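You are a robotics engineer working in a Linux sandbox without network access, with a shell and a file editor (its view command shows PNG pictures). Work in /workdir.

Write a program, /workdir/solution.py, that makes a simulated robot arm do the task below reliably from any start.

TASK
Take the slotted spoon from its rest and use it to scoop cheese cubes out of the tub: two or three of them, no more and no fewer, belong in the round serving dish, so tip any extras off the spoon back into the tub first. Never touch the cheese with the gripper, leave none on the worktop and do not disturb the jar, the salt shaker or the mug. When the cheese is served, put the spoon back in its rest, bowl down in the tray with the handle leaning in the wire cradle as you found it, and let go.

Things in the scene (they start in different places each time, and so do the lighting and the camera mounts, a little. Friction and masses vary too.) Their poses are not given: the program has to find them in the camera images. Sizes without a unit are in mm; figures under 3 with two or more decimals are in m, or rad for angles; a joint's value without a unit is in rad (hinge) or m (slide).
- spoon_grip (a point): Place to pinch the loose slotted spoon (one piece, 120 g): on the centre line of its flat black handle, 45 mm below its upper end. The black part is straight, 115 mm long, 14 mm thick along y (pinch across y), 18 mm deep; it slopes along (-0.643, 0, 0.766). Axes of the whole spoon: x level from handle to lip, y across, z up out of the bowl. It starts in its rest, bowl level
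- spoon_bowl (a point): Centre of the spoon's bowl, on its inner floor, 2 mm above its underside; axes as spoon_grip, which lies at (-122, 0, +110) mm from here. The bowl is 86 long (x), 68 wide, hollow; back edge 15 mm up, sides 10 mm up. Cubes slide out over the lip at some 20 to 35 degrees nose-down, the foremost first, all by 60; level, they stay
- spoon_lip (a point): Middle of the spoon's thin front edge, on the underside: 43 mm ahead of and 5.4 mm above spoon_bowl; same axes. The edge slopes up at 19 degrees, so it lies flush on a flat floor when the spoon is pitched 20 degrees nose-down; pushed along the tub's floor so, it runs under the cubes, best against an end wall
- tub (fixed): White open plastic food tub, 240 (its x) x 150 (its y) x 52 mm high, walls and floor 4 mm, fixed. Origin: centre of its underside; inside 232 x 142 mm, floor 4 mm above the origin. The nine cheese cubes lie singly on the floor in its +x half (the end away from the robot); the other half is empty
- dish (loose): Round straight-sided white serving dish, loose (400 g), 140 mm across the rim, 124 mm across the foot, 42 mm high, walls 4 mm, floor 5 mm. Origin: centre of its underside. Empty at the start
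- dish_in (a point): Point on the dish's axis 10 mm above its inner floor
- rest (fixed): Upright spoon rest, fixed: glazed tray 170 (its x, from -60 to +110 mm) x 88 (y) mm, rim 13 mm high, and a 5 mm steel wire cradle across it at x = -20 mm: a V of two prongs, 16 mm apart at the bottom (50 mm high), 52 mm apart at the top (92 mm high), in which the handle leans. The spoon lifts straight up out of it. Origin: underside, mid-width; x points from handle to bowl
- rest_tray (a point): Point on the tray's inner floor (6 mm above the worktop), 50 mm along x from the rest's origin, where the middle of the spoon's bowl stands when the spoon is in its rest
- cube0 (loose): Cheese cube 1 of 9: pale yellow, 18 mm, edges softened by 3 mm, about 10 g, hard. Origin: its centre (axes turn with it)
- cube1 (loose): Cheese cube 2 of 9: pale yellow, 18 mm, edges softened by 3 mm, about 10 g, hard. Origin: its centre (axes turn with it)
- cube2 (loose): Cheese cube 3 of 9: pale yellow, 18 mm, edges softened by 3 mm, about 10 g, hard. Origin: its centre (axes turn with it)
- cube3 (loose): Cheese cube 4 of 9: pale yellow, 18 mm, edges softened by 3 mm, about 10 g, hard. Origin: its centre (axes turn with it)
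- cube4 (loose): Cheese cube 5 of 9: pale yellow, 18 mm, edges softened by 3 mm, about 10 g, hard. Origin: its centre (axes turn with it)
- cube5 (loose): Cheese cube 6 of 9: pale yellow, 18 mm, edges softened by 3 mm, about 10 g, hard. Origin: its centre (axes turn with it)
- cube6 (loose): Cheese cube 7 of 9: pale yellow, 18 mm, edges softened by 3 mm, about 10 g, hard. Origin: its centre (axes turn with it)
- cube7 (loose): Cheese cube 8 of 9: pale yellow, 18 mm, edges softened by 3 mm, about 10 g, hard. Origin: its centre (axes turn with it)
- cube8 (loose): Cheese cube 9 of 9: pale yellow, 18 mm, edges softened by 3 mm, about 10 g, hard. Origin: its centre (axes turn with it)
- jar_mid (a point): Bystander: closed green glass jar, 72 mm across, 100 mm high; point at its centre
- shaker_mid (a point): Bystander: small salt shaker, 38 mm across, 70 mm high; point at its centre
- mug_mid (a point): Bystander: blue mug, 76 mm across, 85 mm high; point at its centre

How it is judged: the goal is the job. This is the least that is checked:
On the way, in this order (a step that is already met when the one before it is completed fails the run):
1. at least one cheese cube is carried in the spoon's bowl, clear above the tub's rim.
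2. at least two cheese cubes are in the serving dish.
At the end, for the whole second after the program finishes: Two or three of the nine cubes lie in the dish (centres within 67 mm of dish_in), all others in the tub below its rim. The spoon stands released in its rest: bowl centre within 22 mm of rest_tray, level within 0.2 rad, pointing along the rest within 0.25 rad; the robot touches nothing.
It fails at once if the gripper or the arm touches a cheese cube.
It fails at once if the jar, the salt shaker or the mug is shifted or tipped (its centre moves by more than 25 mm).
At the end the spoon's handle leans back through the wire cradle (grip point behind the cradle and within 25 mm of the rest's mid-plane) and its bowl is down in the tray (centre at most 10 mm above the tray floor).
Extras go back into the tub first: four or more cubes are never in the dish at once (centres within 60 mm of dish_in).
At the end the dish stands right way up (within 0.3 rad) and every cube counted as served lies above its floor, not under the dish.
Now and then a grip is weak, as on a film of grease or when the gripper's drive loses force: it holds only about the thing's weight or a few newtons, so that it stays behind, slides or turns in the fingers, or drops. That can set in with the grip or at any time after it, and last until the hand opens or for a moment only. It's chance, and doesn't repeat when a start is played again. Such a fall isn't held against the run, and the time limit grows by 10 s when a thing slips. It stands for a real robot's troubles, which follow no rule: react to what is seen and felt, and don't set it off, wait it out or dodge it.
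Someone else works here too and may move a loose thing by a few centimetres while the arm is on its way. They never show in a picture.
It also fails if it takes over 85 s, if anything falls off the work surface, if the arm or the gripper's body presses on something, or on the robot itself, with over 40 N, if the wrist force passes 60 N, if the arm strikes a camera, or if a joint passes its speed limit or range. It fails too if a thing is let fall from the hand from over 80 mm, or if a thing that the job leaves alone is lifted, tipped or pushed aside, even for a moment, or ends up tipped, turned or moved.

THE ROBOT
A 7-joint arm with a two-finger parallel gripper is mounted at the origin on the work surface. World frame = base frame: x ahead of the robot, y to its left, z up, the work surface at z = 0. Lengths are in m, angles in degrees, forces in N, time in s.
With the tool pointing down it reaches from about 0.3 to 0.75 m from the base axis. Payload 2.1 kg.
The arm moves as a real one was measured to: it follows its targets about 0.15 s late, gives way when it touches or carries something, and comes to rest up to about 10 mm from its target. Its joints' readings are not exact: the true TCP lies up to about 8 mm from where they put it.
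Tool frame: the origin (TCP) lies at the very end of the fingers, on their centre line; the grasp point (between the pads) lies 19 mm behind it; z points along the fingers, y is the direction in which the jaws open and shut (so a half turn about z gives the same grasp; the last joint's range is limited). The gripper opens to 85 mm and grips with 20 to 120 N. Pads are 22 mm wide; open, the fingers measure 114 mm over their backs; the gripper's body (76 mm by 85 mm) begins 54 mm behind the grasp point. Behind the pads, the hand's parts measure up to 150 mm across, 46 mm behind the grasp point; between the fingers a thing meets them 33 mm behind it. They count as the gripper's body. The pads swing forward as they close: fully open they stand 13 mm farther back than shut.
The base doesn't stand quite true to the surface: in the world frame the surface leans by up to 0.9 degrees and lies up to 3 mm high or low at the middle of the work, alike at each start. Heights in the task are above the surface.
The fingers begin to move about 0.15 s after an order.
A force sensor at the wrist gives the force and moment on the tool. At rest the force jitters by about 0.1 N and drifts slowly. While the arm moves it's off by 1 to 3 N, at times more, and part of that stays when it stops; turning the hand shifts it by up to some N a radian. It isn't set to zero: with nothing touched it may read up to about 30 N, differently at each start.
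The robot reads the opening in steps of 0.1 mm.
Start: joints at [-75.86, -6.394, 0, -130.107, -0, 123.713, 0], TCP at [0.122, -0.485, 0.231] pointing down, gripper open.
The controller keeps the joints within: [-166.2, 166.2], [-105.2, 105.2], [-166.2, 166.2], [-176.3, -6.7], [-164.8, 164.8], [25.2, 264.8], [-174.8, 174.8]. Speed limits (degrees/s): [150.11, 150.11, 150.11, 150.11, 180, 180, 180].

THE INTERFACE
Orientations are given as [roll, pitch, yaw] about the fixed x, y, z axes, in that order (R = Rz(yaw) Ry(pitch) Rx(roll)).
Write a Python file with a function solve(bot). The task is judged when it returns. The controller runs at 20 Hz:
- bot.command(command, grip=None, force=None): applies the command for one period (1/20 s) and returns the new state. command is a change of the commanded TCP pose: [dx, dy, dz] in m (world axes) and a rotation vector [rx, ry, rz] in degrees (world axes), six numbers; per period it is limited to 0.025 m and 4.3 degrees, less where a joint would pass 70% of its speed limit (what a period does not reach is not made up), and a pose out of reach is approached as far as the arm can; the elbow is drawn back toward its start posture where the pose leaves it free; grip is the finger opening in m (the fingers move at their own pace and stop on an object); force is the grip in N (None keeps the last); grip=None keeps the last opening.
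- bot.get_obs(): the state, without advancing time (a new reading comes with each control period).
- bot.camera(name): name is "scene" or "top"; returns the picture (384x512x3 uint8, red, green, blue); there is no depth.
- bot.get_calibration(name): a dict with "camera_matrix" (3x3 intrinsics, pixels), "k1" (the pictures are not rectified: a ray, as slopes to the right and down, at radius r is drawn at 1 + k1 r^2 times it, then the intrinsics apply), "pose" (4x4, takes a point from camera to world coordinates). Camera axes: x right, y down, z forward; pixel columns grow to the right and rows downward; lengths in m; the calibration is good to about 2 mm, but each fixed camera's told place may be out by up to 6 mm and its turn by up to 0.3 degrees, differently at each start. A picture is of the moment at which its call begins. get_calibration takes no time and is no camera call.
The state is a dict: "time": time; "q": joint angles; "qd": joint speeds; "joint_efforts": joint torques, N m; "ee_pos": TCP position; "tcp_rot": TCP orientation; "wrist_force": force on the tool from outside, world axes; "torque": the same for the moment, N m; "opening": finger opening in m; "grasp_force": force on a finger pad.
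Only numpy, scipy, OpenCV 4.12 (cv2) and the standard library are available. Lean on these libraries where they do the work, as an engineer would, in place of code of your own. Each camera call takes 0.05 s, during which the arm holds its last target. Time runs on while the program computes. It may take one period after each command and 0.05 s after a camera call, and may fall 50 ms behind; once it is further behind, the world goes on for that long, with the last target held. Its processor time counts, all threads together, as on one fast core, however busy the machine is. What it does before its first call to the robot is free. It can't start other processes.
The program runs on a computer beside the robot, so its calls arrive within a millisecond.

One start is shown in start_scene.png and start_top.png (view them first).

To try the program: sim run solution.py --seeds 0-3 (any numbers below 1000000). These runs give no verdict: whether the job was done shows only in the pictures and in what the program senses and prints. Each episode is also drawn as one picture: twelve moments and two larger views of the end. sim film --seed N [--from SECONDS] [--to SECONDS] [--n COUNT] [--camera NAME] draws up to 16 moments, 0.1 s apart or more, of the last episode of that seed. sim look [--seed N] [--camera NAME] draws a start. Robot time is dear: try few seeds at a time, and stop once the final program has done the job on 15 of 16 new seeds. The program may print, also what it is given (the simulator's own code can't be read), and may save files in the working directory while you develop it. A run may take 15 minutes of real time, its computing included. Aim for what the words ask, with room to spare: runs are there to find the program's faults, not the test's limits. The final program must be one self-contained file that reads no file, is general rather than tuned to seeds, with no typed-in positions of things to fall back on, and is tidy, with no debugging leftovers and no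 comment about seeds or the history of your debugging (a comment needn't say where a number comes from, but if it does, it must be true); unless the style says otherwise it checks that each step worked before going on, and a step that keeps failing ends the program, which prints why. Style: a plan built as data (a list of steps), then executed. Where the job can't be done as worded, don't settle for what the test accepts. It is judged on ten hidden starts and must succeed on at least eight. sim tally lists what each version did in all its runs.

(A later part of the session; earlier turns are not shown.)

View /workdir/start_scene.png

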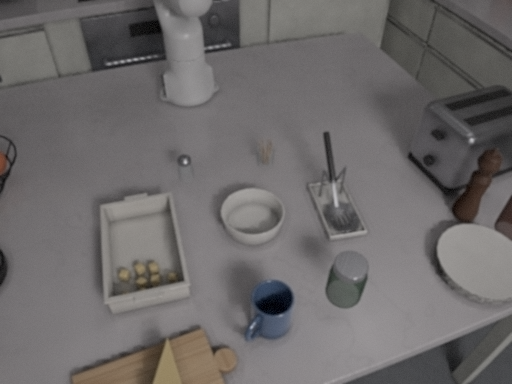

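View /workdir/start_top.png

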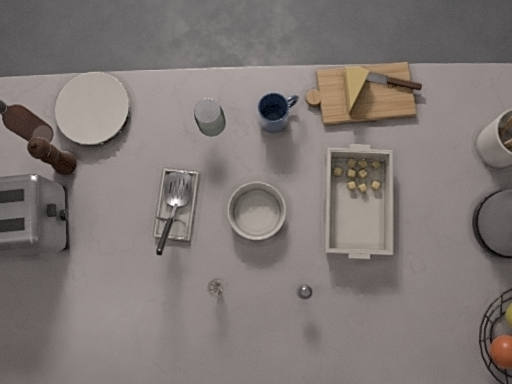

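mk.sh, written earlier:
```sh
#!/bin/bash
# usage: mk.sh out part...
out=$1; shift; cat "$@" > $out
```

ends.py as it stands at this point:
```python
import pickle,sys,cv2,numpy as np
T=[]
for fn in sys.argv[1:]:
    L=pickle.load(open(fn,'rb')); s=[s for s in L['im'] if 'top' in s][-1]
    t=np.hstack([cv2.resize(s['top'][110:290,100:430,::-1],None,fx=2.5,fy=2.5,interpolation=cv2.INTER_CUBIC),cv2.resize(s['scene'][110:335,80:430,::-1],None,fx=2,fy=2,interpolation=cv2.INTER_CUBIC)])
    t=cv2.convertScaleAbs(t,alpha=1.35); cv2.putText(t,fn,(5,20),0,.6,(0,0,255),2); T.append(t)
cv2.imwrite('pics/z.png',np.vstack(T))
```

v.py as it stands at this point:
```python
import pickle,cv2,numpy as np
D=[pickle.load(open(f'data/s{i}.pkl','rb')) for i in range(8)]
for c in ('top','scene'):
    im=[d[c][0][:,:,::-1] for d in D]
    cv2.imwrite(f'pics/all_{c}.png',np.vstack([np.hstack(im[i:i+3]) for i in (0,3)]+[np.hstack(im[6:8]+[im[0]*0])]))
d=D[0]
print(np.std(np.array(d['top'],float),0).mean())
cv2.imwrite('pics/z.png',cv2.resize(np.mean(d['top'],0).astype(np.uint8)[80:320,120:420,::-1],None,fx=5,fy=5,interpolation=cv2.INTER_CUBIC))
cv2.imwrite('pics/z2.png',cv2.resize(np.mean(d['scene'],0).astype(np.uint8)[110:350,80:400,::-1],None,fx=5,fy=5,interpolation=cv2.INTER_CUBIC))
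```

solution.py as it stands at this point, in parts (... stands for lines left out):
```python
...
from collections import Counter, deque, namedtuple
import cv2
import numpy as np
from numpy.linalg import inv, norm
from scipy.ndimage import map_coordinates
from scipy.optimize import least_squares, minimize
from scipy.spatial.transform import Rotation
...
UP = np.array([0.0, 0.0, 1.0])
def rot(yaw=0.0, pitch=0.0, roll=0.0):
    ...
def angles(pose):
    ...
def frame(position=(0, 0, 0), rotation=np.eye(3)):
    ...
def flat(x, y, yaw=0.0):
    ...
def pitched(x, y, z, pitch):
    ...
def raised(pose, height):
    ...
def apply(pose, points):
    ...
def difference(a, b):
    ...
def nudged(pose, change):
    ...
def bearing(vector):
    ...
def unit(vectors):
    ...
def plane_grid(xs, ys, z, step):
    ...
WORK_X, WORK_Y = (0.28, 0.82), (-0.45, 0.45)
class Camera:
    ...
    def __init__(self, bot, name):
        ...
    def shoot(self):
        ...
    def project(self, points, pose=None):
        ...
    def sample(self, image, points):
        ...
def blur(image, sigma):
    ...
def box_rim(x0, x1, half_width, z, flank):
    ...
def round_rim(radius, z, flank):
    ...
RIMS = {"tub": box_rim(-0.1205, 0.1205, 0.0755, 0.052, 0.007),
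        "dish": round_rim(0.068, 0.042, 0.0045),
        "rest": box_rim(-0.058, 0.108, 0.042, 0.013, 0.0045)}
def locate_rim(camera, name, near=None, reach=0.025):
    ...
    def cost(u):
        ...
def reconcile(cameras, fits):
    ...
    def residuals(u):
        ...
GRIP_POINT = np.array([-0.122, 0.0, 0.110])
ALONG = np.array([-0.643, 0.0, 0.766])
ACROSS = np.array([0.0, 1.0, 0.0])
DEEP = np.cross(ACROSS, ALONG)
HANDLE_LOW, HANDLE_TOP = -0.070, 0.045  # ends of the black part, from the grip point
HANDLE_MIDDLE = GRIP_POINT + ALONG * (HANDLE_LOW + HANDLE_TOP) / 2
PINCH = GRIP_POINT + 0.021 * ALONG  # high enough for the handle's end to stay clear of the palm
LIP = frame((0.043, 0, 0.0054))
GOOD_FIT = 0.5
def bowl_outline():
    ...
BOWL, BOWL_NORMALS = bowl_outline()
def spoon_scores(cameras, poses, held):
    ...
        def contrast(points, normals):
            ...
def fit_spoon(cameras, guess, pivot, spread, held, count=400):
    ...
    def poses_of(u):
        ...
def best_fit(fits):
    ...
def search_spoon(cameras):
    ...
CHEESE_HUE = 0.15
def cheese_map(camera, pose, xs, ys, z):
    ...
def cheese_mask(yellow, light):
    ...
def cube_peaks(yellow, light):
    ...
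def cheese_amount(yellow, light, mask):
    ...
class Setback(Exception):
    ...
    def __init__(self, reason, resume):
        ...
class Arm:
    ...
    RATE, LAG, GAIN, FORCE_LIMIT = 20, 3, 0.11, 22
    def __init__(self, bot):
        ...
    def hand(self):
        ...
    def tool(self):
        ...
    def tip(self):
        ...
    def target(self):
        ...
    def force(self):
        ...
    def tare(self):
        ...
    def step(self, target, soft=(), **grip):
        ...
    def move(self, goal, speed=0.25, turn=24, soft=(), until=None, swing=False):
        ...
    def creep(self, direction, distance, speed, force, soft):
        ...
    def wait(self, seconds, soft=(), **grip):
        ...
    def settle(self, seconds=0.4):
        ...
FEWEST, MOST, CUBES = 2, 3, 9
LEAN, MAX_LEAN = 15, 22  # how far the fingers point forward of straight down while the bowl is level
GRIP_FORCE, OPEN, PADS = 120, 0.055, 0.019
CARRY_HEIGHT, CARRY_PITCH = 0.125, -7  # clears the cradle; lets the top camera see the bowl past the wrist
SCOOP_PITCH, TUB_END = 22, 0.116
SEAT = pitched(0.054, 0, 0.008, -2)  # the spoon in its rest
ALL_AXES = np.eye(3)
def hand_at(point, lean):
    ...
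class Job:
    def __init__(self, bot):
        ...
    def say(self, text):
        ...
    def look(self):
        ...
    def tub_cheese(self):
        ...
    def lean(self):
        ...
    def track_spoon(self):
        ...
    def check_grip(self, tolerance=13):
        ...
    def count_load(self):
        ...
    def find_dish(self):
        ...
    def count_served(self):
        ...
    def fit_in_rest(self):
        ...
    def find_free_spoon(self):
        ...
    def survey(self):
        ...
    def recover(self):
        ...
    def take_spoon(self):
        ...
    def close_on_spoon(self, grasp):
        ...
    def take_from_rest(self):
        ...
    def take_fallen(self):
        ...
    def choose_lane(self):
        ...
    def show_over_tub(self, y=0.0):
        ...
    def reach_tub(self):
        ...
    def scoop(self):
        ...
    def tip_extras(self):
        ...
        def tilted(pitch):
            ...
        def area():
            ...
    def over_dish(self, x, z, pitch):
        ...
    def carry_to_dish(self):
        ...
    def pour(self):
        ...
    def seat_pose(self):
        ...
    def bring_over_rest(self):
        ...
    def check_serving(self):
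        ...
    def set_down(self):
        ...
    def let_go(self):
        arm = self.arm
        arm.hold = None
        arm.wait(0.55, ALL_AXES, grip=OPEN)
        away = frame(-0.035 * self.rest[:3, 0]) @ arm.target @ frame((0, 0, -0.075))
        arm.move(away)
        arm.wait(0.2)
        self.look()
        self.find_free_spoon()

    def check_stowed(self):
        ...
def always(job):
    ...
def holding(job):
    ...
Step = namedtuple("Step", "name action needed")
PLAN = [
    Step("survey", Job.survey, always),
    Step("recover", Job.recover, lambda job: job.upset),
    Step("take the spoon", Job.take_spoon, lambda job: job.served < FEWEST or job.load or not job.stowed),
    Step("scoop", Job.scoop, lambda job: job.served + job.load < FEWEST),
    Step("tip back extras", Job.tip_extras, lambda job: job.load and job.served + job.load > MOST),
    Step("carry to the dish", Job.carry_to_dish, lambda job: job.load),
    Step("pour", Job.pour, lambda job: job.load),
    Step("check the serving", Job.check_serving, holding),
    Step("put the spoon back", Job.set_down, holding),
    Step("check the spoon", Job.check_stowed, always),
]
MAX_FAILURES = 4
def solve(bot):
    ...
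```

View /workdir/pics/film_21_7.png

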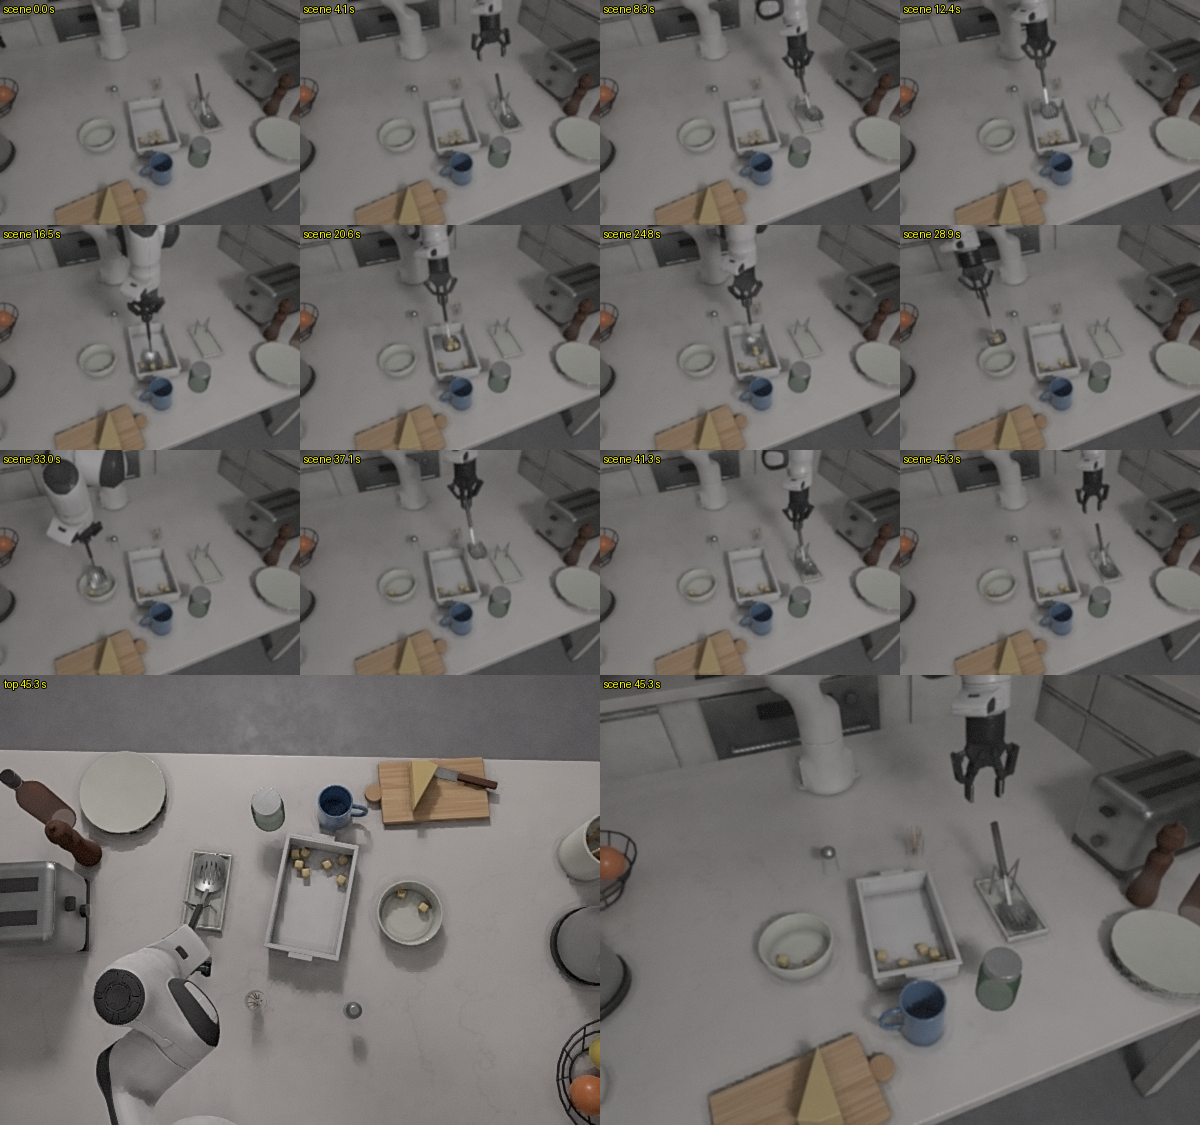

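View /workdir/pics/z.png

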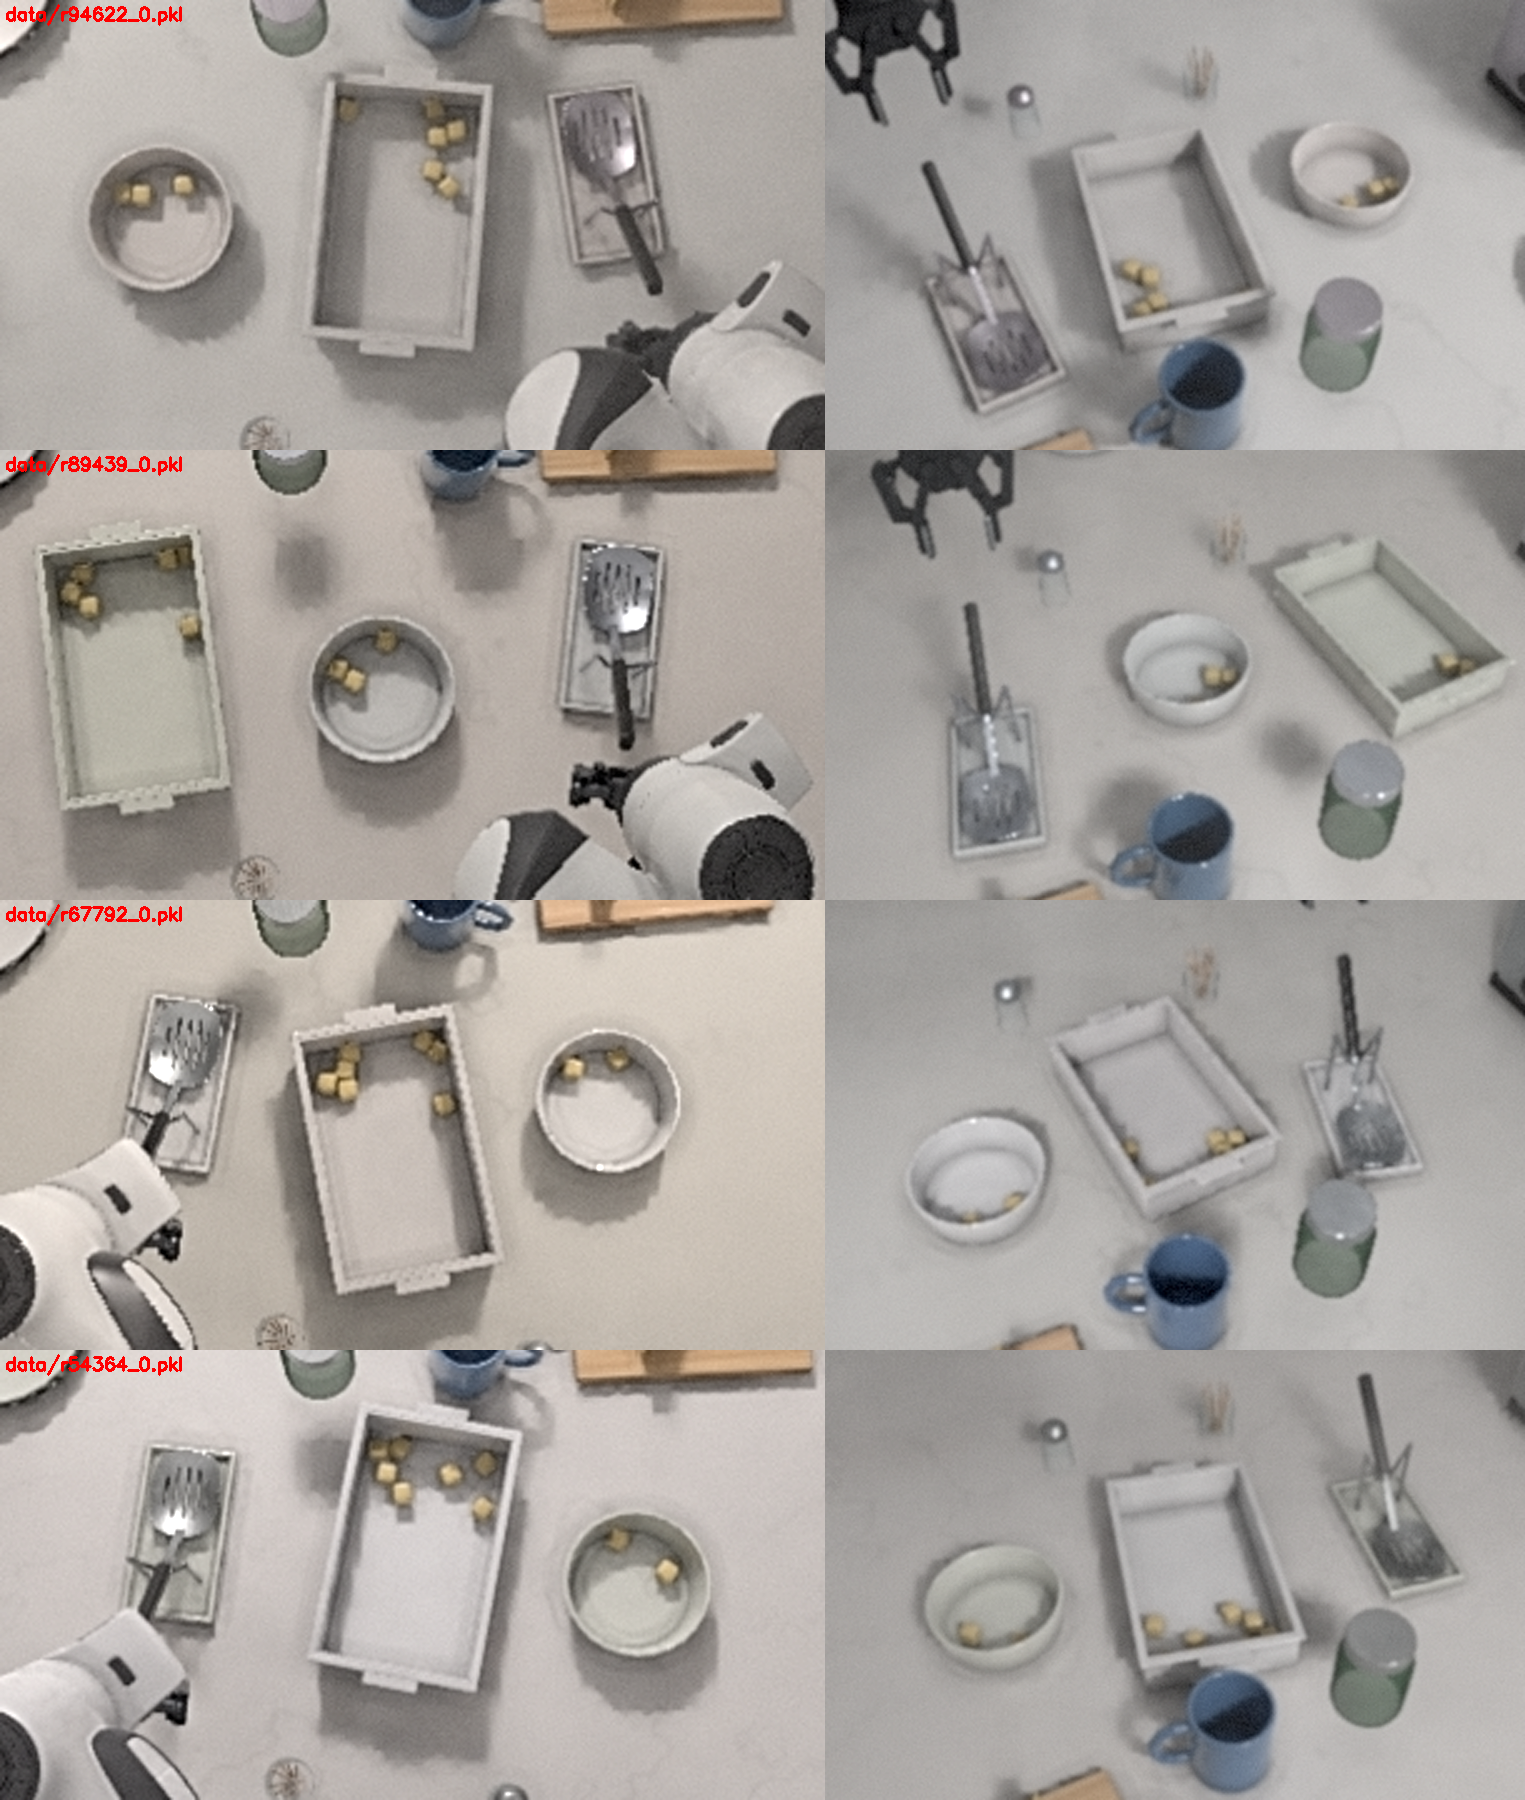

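```bash
cd /workdir; python3 - <<'E'
s=open('solution.py').read()
s=s.replace("""        away = frame(-0.035 * self.rest[:3, 0]) @ arm.target @ frame((0, 0, -0.075))
        arm.move(away)
        arm.wait(0.2)
""","""        arm.move(arm.target @ frame((0, 0, -0.07)))
        aside = np.copysign(9, arm.target[1, 3] - self.dish[1])
        arm.move(flat(0, 0, aside) @ frame(-0.035 * self.rest[:3, 0]) @ arm.target)
""")
open('solution.py','w').write(s)
E
cat > fault.py <<'E'

_say=Job.say
def _s(self,t):
    _say(self,t)
    if t==FAULT[0] and not hasattr(self.arm.bot,'t0'): self.arm.bot.t0=self.arm.state['time']+FAULT[1]
Job.say=_s
_cmd=_Rec.command
def _cm(s,c,**k):
    t=s.b.get_obs()['time']
    if hasattr(s,'t0') and t>=s.t0 and not hasattr(s,'over'):
        if k.get('grip'): s.over=1
        elif t>s.t0+FAULT[3]: s.over=1; k['grip']=0
        else: k['grip']=FAULT[2]
    return _cmd(s,c,**k)
_Rec.command=_cm
E
cat > ft.sh <<'E'
#!/bin/bash
./mk.sh xf.py solution.py harness.py fault.py; echo "FAULT=$2" >> xf.py; sim run xf.py --seeds $1
E
chmod +x ft.sh; ./ft.sh 6 "('scoop',1.3,.024,.5)"; ./ft.sh 8 "('check the serving',1.2,.0139,99)"
```

```text
seed 6: ran (17.32 s, 0.97 s of it while the program computed)
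  peaks (forces smoothed over 0.04 s; joint_speed as a share of its limit): {'wrist_N': 4.36, 'joint_speed': 0.29}
  printed:
    log 94622
      0.0 s  survey
      0.0 s  spoon at [63. -4. 11.] mm, [-1. -7. -1.] degrees from the rest (fit 0.67)
      0.0 s  take the spoon
            track [-8.  4.  2.] [ 0.4 -1.2  0.5] score 0.72 lean 14 q [   8. -136.   28.  160.]
      8.3 s  cubes on the spoon: 0 (0.0 by area)
      8.3 s  scoop
            track [-69. -12. -64.] [-0.4 32.  -0.4] score 0.4 lean 46 q [  21. -153.    8.  151.]
     10.4 s  'scoop' failed: the grip has lost its force
     10.4 s  recover
     10.8 s  'recover' failed: the spoon slipped out of the fingers
     10.8 s  recover
     13.8 s  spoon at [64.  6.  6.] mm, [-0. -7. -1.] degrees from the rest (fit 0.24)
     13.8 s  'recover' failed: the spoon is not to be seen
     13.8 s  recover
     14.8 s  spoon at [63.  7.  6.] mm, [ 0. -7. -0.] degrees from the rest (fit 0.24)
     14.8 s  'recover' failed: the spoon is not to be seen
     14.8 s  recover
     15.8 s  spoon at [64.  7.  6.] mm, [ 1. -7. -1.] degrees from the rest (fit 0.24)
     15.8 s  'recover' failed: the spoon is not to be seen
     15.8 s  giving up: 'recover' failed 4 times
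seed 6 drawn, picture: /workdir/pics/film_22_6.png
1 run
seed 8: ran (76.42 s, 1.97 s of it while the program computed)
  peaks (forces smoothed over 0.04 s; joint_speed as a share of its limit): {'wrist_N': 15.08, 'joint_speed': 0.41}
  printed:
    log 89439
      0.0 s  survey
      0.0 s  spoon at [58. -5.  7.] mm, [-3. -4. -0.] degrees from the rest (fit 0.71)
      0.0 s  take the spoon
            track [-2.  2.  4.] [ 0.2 -2.9  0.4] score 0.78 lean 12 q [   6. -138.    5.  162.]
      8.2 s  cubes on the spoon: 0 (0.0 by area)
      8.2 s  scoop
            track [ 1. -2.  3.] [ 0.2 -0.1  0.1] score 0.54 lean 12 q [  22. -145.    1.  147.]
            creep True [584. 217.   3.] [-0.8 -0.3  2.7]
            creep True [696. 241.   5.] [-4.7 -0.5  7. ]
            track [ 1. -2.  1.] [-0.   0.4 -0.1] score 0.61 lean 12 q [   0. -150.  -15.  160.]
     20.7 s  cubes on the spoon: 3 (3.1 by area)
     20.7 s  carry to the dish
            track [-3.  3. -2.] [ 0.1  0.6 -0.2] score 0.76 lean 13 q [ -12. -166.  -14.  152.]
     23.5 s  cubes on the spoon: 4 (3.6 by area)
     23.5 s  'carry to the dish' failed: too many cubes on the spoon
     23.5 s  tip back extras
            track [-0.  1. -1.] [ 0.  -1.8 -0.1] score 0.56 lean 11 q [   7. -143.   -9.  148.]
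            track [ 4. -5.  4.] [ 0.  -0.6 -0.3] score 0.59 lean 11 q [   2. -148.  -14.  159.]
     32.9 s  cubes on the spoon: 0 (0.0 by area)
     32.9 s  'tip back extras' failed: too many cubes slid off
     32.9 s  scoop
            creep True [576. 258.   4.] [-0.7 -0.3  3.3]
            creep True [692. 282.   6.] [-4.8 -0.3  8.1]
            track [-1. -0. -2.] [0.2 1.6 0.1] score 0.58 lean 12 q [  -1. -148.  -15.  157.]
     42.2 s  cubes on the spoon: 4 (3.6 by area)
     42.2 s  tip back extras
            track [1. 0. 2.] [ 0.3 -0.9  0.1] score 0.6 lean 11 q [   2. -149.  -17.  160.]
     48.5 s  cubes on the spoon: 1 (0.9 by area)
     48.5 s  'tip back extras' failed: too many cubes slid off
     48.5 s  scoop
            creep True [581. 225.   5.] [-0.6 -0.1  2.9]
            creep True [699. 248.   7.] [-4.7 -0.4  7.8]
            track [-1. -0. -1.] [0.  0.5 0. ] score 0.58 lean 12 q [  -1. -149.  -16.  158.]
     57.8 s  cubes on the spoon: 2 (1.9 by area)
     57.8 s  carry to the dish
            track [-4.  4. -3.] [-0.1  1.7 -0.2] score 0.77 lean 14 q [ -12. -166.  -15.  151.]
     60.8 s  cubes on the spoon: 2 (2.2 by area)
     60.8 s  pour
     66.7 s  check the serving
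            track [-20.   1. -21.] [-0.2  7.6 -0. ] score 0.68 lean 21 q [ -11. -130.    7.  145.]
     69.0 s  cubes on the spoon: 0 (0.0 by area)
     69.0 s  cubes in the dish: 2 (2.3 by area)
     69.0 s  put the spoon back
            creep True [ 713. -233.   26.] [-0.3 -0.2  2.2]
     74.8 s  spoon at [58. -4.  7.] mm, [-3. -4.  0.] degrees from the rest (fit 0.69)
     74.8 s  check the spoon
     74.8 s  done: 2 cubes served and the spoon is back in its rest
seed 8 drawn, picture: /workdir/pics/film_23_8.png
1 run
```

```bash
cd /workdir; python3 ends.py data/r94622_1.pkl; cp pics/z.png pics/a.png; cat > t7.py <<'E'
from solution import *
import pickle,sys
class B:
    def __init__(s,L): s.L=L; s.i=0
    def get_calibration(s,c): return s.L['cal'][c]
    def camera(s,c): return s.L['im'][s.i][c]
    def get_obs(s): return s.L['im'][s.i]['st']
def load(fn):
    L=pickle.load(open(fn,'rb')); b=B(L); j=Job(b); j.say=lambda t:None; j.survey(); return L,b,j
if __name__=='__main__':
  tiles=[]
  for fn in sys.argv[1:]:
    L,b,j=load(fn)
    for i,tag,T in L['notes']:
        b.i=i; j.look(); j.spoon=T; out=[]; j.say=out.append; j.count_load()
        if not j.load: continue
        row=[]
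        for c in j.cameras:
            y,l,g=cheese_map(c,T,(-.05,.058),(-.045,.045),.016)
            v=c.sample(c.colour,apply(T,g))[...,::-1]*1.4; v[cv2.dilate(cube_peaks(y,l).astype(np.uint8),np.ones((2,2)))>0]=(0,0,255)
            row+=[v]
        t=cv2.resize(np.clip(np.hstack(row),0,255).astype(np.uint8),None,fx=1.5,fy=1.5); cv2.putText(t,fn[6:11]+out[0][19:],(5,15),0,.5,(0,0,255),1); tiles.append(t)
  while len(tiles)%6: tiles.append(tiles[0]*0)
  cv2.imwrite('pics/z.png',np.vstack([np.hstack(tiles[i:i+6]) for i in range(0,len(tiles),6)]))
E
python3 t7.py data/r*.pkl
python3 - <<'E'
import sys; sys.path.insert(0,'/workdir')
from t7 import *
rows=[]
for fn in ['data/r89439_1.pkl','data/r54364_0.pkl']:
  L,b,j=load(fn); N={i:T for i,_,T in L['notes']}; cur=[]
  for i,s in enumerate(L['im']):
    hand=frame(s['st']['ee_pos'],rot(*s['st']['tcp_rot'][::-1]))
    if i in N:
        hold=inv(hand)@N[i]
        if cur: rows.append(cur); cur=[]
    if 'area' in s['name']:
        b.i=i; j.scene.shoot(); T=hand@hold
        y,l,g=cheese_map(j.scene,T,(-.045,.048),(-.04,.04),.014)
        v=np.clip(j.scene.sample(j.scene.colour,apply(T,plane_grid((-.05,.09),(-.045,.045),.014,.001)))[...,::-1]*1.4,0,255).astype(np.uint8).copy()
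        cv2.putText(v,f'{angles(T)[1]:.1f} {cheese_mask(y,l).sum()}',(0,12),0,.4,(0,0,255),1); cur.append(v)
print([len(r) for r in rows])
cv2.imwrite('pics/z2.png',np.vstack([np.hstack(([r[0]*0]*20+r)[-20:]) for r in rows]))
E
```

View /workdir/pics/a.png

View /workdir/pics/z.png

View /workdir/pics/z2.png

```text
[29, 26, 21]
```

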